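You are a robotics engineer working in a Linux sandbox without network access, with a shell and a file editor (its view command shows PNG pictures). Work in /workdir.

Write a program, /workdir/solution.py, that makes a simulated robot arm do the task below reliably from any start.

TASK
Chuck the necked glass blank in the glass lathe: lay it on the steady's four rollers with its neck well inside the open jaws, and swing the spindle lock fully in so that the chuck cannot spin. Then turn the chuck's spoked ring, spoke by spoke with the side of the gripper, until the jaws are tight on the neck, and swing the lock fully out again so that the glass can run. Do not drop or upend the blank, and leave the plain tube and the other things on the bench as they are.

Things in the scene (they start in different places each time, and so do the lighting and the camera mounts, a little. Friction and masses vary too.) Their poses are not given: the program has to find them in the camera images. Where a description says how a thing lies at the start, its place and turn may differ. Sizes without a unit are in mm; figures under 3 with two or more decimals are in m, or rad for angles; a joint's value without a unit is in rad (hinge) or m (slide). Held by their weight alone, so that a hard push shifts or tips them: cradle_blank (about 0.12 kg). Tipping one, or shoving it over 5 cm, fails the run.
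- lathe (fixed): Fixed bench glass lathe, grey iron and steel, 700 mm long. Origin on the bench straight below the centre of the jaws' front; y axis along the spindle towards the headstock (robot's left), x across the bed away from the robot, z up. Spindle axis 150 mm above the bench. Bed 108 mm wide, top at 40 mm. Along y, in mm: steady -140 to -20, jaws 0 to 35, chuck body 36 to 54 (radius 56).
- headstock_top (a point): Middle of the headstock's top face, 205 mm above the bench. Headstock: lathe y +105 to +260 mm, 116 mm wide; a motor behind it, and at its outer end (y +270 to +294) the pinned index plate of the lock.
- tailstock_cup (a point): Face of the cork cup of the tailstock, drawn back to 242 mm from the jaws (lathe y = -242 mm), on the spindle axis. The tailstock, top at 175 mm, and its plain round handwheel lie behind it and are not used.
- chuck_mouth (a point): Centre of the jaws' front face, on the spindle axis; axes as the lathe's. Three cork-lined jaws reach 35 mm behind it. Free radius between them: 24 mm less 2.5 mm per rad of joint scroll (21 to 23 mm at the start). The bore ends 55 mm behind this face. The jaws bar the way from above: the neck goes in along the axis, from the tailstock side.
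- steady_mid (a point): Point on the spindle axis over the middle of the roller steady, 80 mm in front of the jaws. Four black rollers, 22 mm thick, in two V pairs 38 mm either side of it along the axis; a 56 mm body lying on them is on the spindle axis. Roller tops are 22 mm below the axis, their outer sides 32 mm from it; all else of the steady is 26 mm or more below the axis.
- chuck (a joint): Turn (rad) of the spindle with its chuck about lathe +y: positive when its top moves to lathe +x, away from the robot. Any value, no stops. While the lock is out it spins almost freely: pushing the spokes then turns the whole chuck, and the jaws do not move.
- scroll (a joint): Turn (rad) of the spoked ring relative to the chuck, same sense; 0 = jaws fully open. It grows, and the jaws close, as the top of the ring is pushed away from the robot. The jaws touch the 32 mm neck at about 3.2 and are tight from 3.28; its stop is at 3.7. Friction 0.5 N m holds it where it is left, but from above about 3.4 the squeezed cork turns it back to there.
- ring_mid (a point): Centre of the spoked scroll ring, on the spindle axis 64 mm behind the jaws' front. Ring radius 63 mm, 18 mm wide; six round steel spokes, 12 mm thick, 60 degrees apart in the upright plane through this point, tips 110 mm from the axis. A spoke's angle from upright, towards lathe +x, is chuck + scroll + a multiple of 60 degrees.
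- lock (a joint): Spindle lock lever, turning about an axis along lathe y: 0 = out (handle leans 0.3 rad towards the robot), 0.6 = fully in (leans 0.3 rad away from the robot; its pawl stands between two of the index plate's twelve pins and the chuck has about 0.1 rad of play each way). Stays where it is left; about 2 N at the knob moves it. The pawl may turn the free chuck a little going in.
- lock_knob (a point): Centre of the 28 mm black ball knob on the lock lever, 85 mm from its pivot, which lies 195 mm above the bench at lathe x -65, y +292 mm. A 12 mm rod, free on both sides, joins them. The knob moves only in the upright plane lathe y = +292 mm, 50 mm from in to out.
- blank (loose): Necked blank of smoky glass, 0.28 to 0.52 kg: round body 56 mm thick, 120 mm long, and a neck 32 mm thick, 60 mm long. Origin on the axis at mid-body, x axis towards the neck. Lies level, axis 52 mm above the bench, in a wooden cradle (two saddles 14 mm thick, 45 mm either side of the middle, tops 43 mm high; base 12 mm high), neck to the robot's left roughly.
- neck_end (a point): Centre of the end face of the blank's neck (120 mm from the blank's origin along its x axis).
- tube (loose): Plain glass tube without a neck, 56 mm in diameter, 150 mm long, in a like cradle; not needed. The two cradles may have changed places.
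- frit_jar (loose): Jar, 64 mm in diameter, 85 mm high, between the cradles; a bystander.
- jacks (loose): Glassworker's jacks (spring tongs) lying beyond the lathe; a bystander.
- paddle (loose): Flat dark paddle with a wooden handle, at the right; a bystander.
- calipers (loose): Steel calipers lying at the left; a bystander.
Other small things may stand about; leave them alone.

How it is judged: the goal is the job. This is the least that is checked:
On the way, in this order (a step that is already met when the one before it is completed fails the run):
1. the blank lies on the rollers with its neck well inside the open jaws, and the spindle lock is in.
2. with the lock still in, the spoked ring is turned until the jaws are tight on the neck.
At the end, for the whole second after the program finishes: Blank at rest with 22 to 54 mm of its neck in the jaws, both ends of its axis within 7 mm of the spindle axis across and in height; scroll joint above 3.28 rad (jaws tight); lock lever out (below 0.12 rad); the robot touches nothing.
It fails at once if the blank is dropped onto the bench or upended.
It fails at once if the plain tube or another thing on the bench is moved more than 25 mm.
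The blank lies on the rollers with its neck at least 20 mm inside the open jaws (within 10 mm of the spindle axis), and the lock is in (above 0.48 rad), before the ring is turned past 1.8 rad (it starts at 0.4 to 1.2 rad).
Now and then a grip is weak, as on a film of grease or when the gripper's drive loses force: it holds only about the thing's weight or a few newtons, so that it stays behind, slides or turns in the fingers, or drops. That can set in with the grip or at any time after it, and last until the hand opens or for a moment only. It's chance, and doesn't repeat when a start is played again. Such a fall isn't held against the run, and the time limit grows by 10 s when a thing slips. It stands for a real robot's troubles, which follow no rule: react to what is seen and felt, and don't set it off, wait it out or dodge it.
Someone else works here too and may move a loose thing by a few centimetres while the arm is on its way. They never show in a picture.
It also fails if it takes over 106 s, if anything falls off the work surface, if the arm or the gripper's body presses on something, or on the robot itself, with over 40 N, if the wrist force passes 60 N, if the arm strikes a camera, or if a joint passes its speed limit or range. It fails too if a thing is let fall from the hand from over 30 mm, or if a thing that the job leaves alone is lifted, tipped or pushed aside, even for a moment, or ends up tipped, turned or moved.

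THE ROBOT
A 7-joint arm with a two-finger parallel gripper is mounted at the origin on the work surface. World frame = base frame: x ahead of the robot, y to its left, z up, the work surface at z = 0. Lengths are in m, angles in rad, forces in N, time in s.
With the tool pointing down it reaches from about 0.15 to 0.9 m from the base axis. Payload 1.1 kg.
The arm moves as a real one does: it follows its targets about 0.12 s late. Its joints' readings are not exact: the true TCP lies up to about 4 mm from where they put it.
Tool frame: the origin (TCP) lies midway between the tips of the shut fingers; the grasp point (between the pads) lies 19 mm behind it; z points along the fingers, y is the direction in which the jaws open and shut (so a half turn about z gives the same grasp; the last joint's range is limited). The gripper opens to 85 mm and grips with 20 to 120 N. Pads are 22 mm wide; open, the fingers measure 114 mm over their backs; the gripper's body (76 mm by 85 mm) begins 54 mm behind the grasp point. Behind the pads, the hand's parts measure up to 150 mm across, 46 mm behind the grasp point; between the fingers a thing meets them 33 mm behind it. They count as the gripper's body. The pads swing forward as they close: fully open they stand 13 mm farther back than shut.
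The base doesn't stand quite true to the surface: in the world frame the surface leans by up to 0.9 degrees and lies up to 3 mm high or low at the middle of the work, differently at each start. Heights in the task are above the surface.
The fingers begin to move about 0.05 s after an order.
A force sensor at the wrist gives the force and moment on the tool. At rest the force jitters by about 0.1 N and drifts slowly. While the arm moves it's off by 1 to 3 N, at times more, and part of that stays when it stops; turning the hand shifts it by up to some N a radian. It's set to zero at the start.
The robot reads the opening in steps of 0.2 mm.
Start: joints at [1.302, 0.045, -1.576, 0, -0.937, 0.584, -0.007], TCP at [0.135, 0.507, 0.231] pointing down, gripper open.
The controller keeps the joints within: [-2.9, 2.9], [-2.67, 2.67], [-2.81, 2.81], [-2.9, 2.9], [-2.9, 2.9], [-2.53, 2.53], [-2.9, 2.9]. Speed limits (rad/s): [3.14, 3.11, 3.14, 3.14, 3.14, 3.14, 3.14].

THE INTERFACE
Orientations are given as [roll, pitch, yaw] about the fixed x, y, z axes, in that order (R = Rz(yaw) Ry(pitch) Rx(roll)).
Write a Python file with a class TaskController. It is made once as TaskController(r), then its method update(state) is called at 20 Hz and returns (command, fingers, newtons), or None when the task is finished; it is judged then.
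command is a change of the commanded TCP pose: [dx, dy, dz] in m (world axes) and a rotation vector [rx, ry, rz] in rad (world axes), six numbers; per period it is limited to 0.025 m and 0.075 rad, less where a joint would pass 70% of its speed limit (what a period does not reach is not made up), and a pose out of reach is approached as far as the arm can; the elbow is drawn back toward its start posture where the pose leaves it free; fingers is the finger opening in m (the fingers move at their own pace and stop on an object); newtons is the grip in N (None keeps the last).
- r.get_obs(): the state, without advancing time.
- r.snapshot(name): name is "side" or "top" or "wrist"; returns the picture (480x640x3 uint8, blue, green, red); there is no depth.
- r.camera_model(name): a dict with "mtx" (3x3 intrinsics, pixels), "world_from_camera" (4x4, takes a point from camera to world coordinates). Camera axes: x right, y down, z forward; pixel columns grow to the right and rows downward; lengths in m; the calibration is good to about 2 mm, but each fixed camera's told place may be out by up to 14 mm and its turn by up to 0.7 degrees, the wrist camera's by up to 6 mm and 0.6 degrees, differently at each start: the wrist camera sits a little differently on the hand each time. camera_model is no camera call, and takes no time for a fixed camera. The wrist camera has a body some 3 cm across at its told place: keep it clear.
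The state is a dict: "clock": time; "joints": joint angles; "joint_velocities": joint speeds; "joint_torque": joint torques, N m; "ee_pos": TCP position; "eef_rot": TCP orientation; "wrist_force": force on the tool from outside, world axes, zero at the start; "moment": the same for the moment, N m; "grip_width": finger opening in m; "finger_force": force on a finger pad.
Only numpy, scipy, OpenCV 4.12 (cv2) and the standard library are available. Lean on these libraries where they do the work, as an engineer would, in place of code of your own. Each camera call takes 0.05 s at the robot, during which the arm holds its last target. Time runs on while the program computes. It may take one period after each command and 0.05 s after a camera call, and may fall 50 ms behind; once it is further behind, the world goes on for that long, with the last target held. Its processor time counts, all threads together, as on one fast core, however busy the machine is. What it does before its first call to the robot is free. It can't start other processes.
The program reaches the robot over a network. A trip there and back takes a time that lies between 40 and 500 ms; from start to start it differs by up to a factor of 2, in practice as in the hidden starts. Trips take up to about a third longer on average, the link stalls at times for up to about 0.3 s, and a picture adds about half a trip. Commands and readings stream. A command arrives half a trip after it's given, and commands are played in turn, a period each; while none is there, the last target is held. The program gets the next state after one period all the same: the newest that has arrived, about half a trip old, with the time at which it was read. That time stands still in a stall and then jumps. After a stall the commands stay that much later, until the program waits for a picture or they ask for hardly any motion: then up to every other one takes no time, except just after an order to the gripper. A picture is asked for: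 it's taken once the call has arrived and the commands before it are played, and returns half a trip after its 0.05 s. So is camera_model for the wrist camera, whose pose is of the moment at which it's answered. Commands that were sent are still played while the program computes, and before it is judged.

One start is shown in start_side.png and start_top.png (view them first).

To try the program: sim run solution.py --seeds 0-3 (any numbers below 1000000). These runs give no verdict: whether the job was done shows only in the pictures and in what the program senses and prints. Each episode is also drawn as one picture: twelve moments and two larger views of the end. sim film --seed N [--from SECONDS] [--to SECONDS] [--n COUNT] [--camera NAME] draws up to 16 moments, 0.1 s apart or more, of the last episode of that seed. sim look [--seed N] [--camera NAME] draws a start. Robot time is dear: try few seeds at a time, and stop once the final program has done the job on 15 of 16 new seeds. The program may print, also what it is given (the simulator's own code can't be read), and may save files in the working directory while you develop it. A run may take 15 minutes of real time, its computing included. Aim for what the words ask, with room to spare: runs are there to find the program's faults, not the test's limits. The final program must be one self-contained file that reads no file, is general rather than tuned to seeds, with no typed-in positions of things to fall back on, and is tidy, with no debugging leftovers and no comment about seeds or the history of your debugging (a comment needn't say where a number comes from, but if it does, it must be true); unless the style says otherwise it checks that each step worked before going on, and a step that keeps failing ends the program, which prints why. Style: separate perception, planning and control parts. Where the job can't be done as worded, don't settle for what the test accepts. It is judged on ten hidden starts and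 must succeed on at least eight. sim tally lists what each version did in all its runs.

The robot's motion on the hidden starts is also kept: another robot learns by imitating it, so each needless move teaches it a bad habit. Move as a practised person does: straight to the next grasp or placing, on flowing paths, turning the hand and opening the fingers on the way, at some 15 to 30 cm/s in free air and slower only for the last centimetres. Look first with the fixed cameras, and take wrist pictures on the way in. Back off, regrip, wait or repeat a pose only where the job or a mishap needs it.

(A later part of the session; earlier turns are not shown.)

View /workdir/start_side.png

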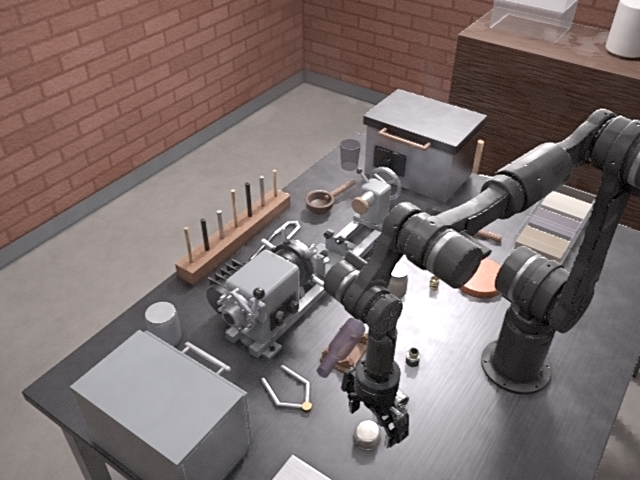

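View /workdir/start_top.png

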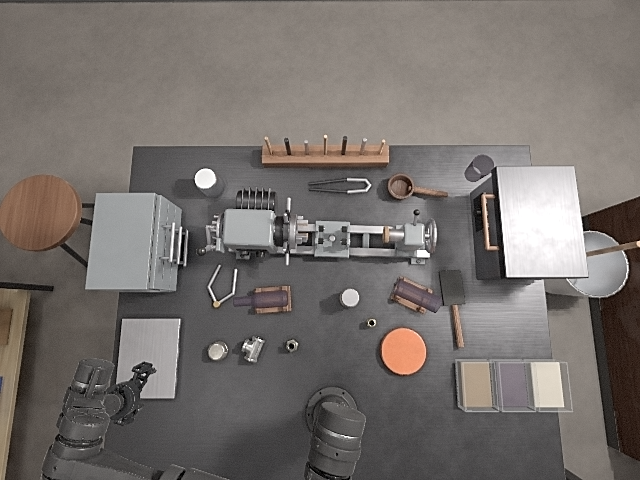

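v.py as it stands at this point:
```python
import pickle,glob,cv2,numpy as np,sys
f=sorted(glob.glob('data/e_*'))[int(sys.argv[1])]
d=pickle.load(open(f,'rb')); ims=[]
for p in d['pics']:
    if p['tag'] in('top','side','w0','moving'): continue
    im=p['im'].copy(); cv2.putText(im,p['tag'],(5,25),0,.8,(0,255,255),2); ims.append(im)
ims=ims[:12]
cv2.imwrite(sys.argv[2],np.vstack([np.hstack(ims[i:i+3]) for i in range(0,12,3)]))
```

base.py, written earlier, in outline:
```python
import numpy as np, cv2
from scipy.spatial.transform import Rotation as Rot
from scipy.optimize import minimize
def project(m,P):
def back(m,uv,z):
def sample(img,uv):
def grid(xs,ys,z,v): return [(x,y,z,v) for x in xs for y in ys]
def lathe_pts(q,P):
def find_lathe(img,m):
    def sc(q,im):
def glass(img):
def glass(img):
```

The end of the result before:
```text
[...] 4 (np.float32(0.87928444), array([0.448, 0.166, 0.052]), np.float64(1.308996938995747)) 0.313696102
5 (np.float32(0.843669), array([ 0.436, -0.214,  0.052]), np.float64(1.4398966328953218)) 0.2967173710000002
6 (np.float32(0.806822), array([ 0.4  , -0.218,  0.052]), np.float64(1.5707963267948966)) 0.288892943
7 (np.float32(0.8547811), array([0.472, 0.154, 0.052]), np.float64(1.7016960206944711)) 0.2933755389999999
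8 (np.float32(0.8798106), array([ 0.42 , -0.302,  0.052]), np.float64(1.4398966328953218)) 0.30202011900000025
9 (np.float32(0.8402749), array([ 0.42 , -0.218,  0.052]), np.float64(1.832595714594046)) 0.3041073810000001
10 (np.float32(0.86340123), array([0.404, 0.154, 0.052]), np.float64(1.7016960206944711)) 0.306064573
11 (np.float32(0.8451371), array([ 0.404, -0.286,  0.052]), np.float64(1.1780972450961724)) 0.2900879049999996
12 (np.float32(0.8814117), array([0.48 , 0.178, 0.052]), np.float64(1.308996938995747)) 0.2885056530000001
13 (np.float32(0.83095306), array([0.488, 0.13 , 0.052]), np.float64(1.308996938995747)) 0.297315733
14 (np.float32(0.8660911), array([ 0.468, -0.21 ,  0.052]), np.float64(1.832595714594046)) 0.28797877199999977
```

```bash
cd /workdir; sim run explore.py --seeds 6-7 | grep -v '^    [a-z]'; python3 v.py 0 a.png;python3 v.py 1 b.png
```

View /workdir/a.png

View /workdir/b.png

```text
seed 6: ran (15.49 s, 0.48 s of it while the program computed)
  peaks (forces smoothed over 0.04 s; joint_speed as a share of its limit): {'wrist_N': 1.85, 'joint_speed': 0.29}
  printed:
seed 7: ran (17.0 s, 0.48 s of it while the program computed)
  peaks (forces smoothed over 0.04 s; joint_speed as a share of its limit): {'wrist_N': 2.12, 'joint_speed': 0.28}
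  printed:
seed 6 drawn, picture: /workdir/pics/film_6_6.png
seed 7 drawn, picture: /workdir/pics/film_6_7.png
2 run
```

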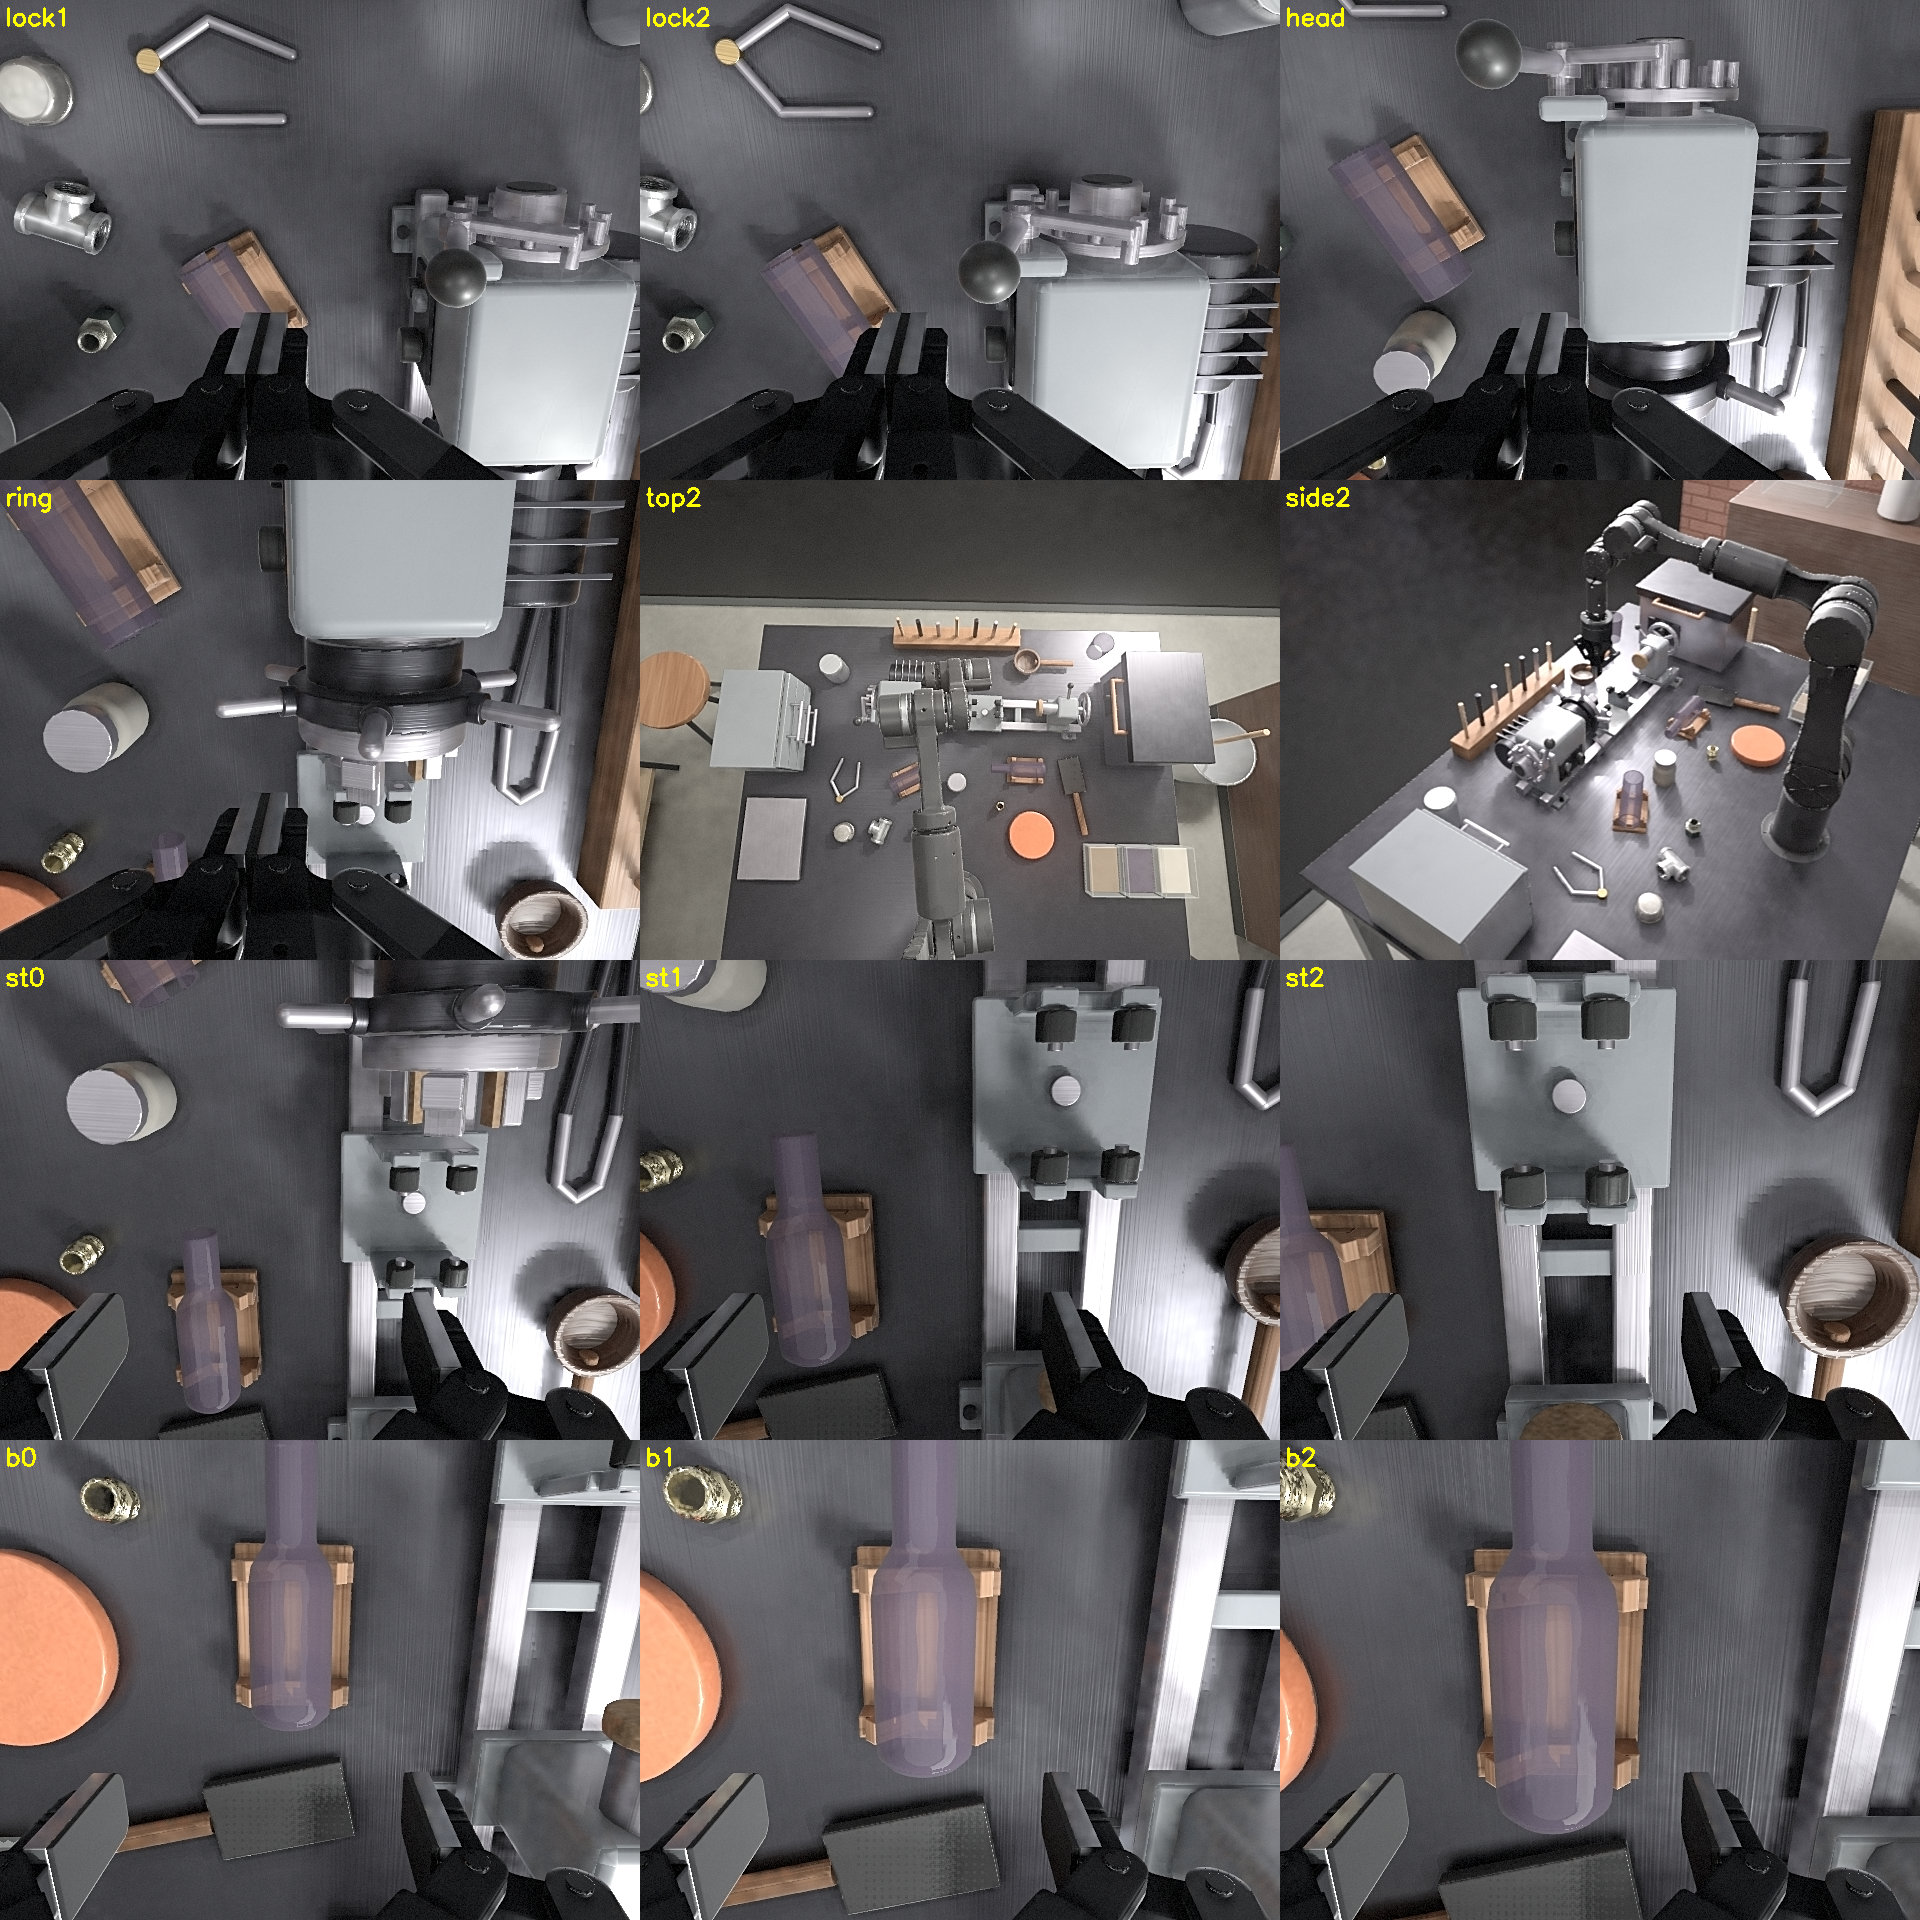

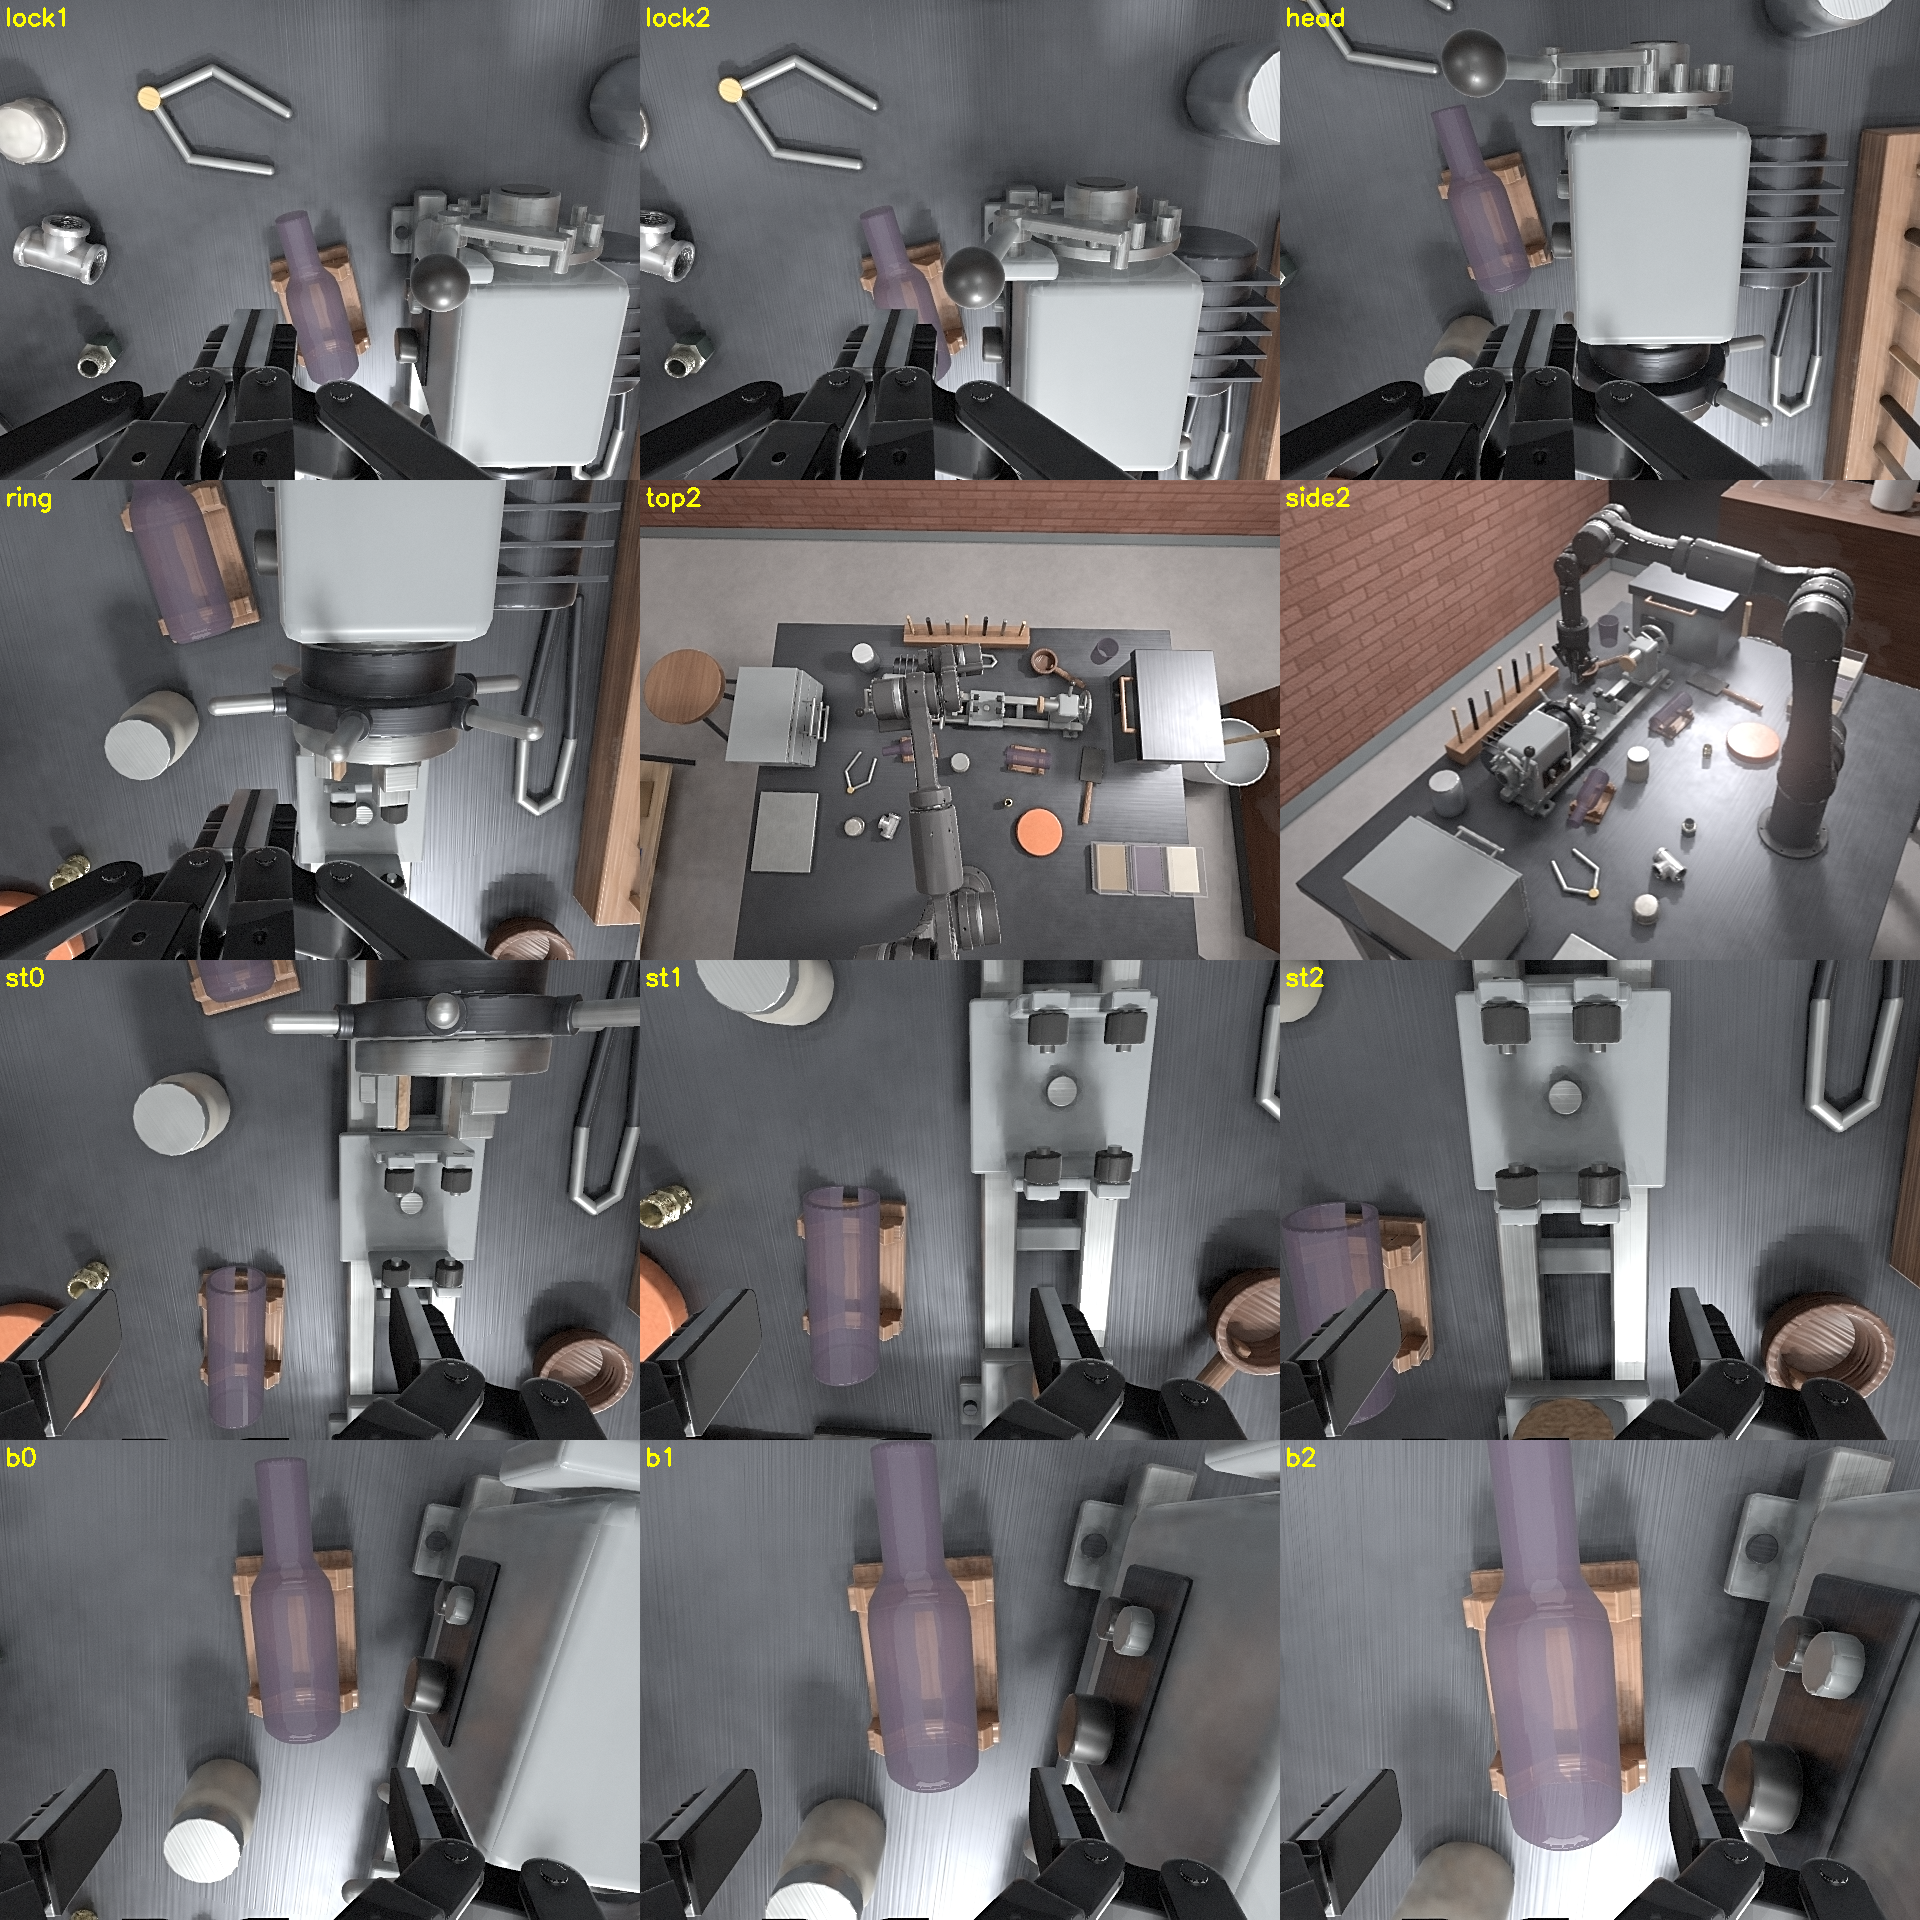

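```bash
cd /workdir; cat > t3.py <<'E'
from base import *
import pickle,glob
np.set_printoptions(precision=4,suppress=True,linewidth=150)
D=[pickle.load(open(f,'rb')) for f in sorted(glob.glob('data/e_*'))]
G=[pickle.load(open(f,'rb')) for f in sorted(glob.glob('data/g_*'))]
def H(o):
    T=np.eye(4);T[:3,:3]=Rot.from_euler('xyz',o['eef_rot']).as_matrix();T[:3,3]=o['ee_pos'];return T
p=D[0]['pics'][2]; X=np.linalg.inv(H(p['o2']))@p['m']['world_from_camera'];print(X)
m=dict(mtx=p['m']['mtx'],world_from_camera=X)
ims=[g['wrist'] for g in G]+[d['pics'][2]['im'] for d in D]
rows=[]
for im in ims:
    im=(255*(im/255.)**.6).astype(np.uint8); im=cv2.resize(im,None,fx=3,fy=3,interpolation=cv2.INTER_CUBIC)
    for s in(-1,1):
      for x in(-11,11):
        for y in (42.7,50):
          for z in (-13,-50.5):
            uv=project(m,np.array([x,s*y,z])/1e3); cv2.circle(im,tuple(((uv+.5)*3).astype(int)),3,(0,0,255),-1)
    rows.append(im[960:1440,:1800])
cv2.imwrite('a.png',np.vstack(rows))
L=D[1]['log']
for st,p in L[:60]: print(round(st['clock'],3),(p*1e3).round(1),(st['ee_pos']*1e3).round(1),st['wrist_force'].round(1),st['grip_width'],st['finger_force'])
E
python3 t3.py
```

View /workdir/a.png

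```text
[[-0.001  -0.9516 -0.3073  0.0798]
 [ 1.     -0.001  -0.0003  0.0211]
 [-0.     -0.3073  0.9516 -0.1425]
 [ 0.      0.      0.      1.    ]]
0.0 [135.3 506.8 230.6] [135.3 506.8 230.6] [0. 0. 0.] 0.08541 0.0
1.275 [136.1 506.4 230.9] [135.3 507.2 231. ] [-0.1  0.  -0. ] 0.08541 0.0
1.275 [138.4 505.1 231.6] [135.3 507.2 231. ] [-0.1  0.  -0. ] 0.08541 0.0
1.275 [142.4 503.  232.9] [135.3 507.2 231. ] [-0.1  0.  -0. ] 0.08541 0.0
1.442 [147.8 500.  234.8] [135.3 507.2 231. ] [-0.1  0.1  0.1] 0.08541 0.0
1.492 [154.8 496.3 237. ] [135.4 507.2 231. ] [ 0.2 -0.   0.1] 0.08541 0.0
1.533 [163.1 491.8 239.8] [135.3 507.2 231. ] [-0.  -0.1  0.1] 0.08541 0.0
1.592 [172.8 486.5 243. ] [135.3 507.2 231. ] [-0.3  0.  -0.1] 0.079935 0.0
1.642 [183.7 480.6 246.6] [135.9 507.  231.3] [-1.4  0.4 -0.1] 0.073146 0.0
1.683 [195.7 474.1 250.6] [137.5 506.7 232. ] [-0.9 -0.3 -0.1] 0.067452 0.0
1.742 [208.7 467.1 254.9] [141.7 505.1 233.5] [-1.1 -0.1  1.4] 0.05913 0.0
1.792 [222.6 459.5 259.5] [146.9 502.3 235.3] [-0.5 -2.7  1.4] 0.051684 0.0
1.842 [237.2 451.6 264.4] [153.6 498.6 237.5] [-1.7 -1.4 -0. ] 0.044019 0.0
1.892 [252.5 443.3 269.4] [161.6 494.1 240. ] [ 0.4 -0.  -1.6] 0.036135 0.0
1.942 [268.2 434.8 274.6] [170.9 489.  243. ] [ 1.5  1.5 -3.2] 0.028251000000000002 0.0
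1.992 [284.3 426.1 279.9] [181.4 483.2 246.4] [ 1.7  0.5 -1.5] 0.020148 0.0
2.042 [300.5 417.4 285.3] [193.2 476.9 250.3] [ 2.   0.1 -1.7] 0.012264 0.0
2.092 [316.7 408.6 290.7] [205.9 470.1 254.6] [-0.4 -1.   0.6] 0.004599000000000001 0.0
2.133 [332.7 399.9 296. ] [217.3 464.  258.4] [ 0.7 -0.2 -1.6] 0.000438 0.0
2.192 [348.4 391.4 301.2] [234.1 455.  264. ] [-1.  -0.5 -2.4] 0.0 0.0
2.225 [363.7 383.1 306.2] [244.1 449.6 267.3] [-1.3 -1.1 -0.5] 0.0 0.0
2.292 [378.4 375.2 311.1] [264.8 438.5 274.2] [-0.6  1.7 -0.2] 0.0 0.0
2.342 [392.3 367.6 315.7] [280.7 429.8 280. ] [-0.3  1.2 -0.4] 0.0 0.0
2.383 [405.3 360.6 320. ] [294.1 422.5 285.5] [ 1.3  1.1 -1.2] 0.0 0.0
2.442 [417.3 354.1 324. ] [313.  412.3 293. ] [0.2 2.2 1.6] 0.0 0.0
2.492 [428.2 348.2 327.6] [329.1 403.6 298.9] [ 3.9  1.  -0.4] 0.0 0.0
2.533 [437.8 343.  330.8] [342.3 396.3 303.4] [0.6 0.2 0.9] 0.0 0.0
2.592 [446.2 338.4 333.5] [360.1 386.4 309.3] [-0.8 -1.2  1.3] 0.0 0.0
2.633 [453.1 334.7 335.8] [372.3 379.3 313.3] [-0.1 -1.7  0.7] 0.0 0.0
2.692 [458.6 331.7 337.6] [388.3 369.9 318.6] [ 1.5 -0.7  1.7] 0.0 0.0
2.742 [462.5 329.6 338.9] [401.  362.2 322.8] [ 3.6 -0.6 -0.8] 0.0 0.0
2.792 [464.9 328.3 339.7] [413.2 355.4 326.8] [1.  0.3 0.1] 0.0 0.0
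2.842 [465.7 327.9 340. ] [424.4 349.4 330.5] [ 0.1 -1.  -1.3] 0.0 0.0
2.892 [465.7 327.9 340. ] [434.3 343.9 333.7] [ 0.  -0.7 -0.8] 0.0 0.0
2.942 [465.7 327.9 340. ] [443.  339.2 336.6] [-0.4 -1.2  0.4] 0.0 0.0
2.983 [465.7 327.9 340. ] [449.2 335.8 338.6] [-0.4 -0.9  1.5] 0.0 0.0
3.042 [465.7 327.9 340. ] [456.2 332.  340.9] [ 0.7 -0.2  0.5] 0.0 0.0
3.092 [465.7 327.9 340. ] [460.6 329.7 342.1] [ 1.3 -0.9 -0.6] 0.0 0.0
3.133 [465.7 327.9 340. ] [463.1 328.6 342.5] [ 1.1 -0.9 -0.4] 0.0 0.0
3.575 [467.2 327.6 339.7] [465.6 328.  340.8] [-0.3  0.2 -0.1] 0.0 0.0
3.625 [471.5 326.7 338.8] [465.6 328.2 340.8] [-0.3  0.2 -0.1] 0.0 0.0
3.675 [478.1 325.3 337.5] [465.6 328.3 340.8] [-0.2 -0.  -0. ] 0.0 0.0
3.725 [486.2 323.6 335.9] [465.8 328.4 340.8] [-0.7  0.1  0.1] 0.0 0.0
3.775 [494.8 321.8 334.1] [466.8 328.3 340.7] [-0.9  0.3 -0.2] 0.0 0.0
3.825 [502.9 320.1 332.5] [469.7 327.8 340.4] [-1.   0.5  0.2] 0.0 0.0
3.875 [509.4 318.7 331.2] [474.6 326.9 339.6] [-1.1  0.2  0.8] 0.0 0.0
3.925 [513.7 317.8 330.3] [480.8 325.6 338.3] [-2.  -1.9  0.7] 0.0 0.0
3.967 [515.2 317.4 330. ] [486.8 324.3 337. ] [-0.2 -1.  -0.1] 0.0 0.0
4.025 [515.2 317.4 330. ] [495.9 322.2 334.8] [ 0.8  0.3 -1. ] 0.0 0.0
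4.075 [515.2 317.4 330. ] [503.5 320.5 332.9] [ 0.4  0.4 -1.5] 0.0 0.0
4.125 [515.2 317.4 330. ] [509.6 319.  331.1] [-0.4 -2.4 -0.7] 0.0 0.0
4.158 [515.2 317.4 330. ] [512.5 318.3 330.2] [-0.4 -1.9  0.4] 0.0 0.0
4.225 [515.2 317.4 330. ] [515.2 317.5 329.3] [ 0.3 -0.5 -0.3] 0.0 0.0
4.275 [515.2 317.4 330. ] [515.5 317.4 329.4] [ 0.1 -0.3 -0.2] 0.0 0.0
4.683 [516.9 314.6 330.6] [515.7 317.5 329.7] [ 0.   0.1 -0. ] 0.0 0.0
4.733 [521.7 306.4 332.3] [515.7 317.5 329.7] [-0.2  0.2  0.1] 0.0 0.0
4.783 [529.1 293.7 335. ] [515.7 317.5 329.7] [-0.2 -0.1 -0. ] 0.0 0.0
4.833 [538.1 278.3 338.3] [515.7 317.5 329.7] [-0.4  0.1  0.1] 0.0 0.0
4.883 [547.8 261.8 341.7] [516.1 316.4 329.8] [-1.4  0.9 -0.6] 0.0 0.0
4.933 [556.8 246.3 345. ] [518.6 312.  330.8] [-3.   1.  -0.5] 0.0 0.0
```

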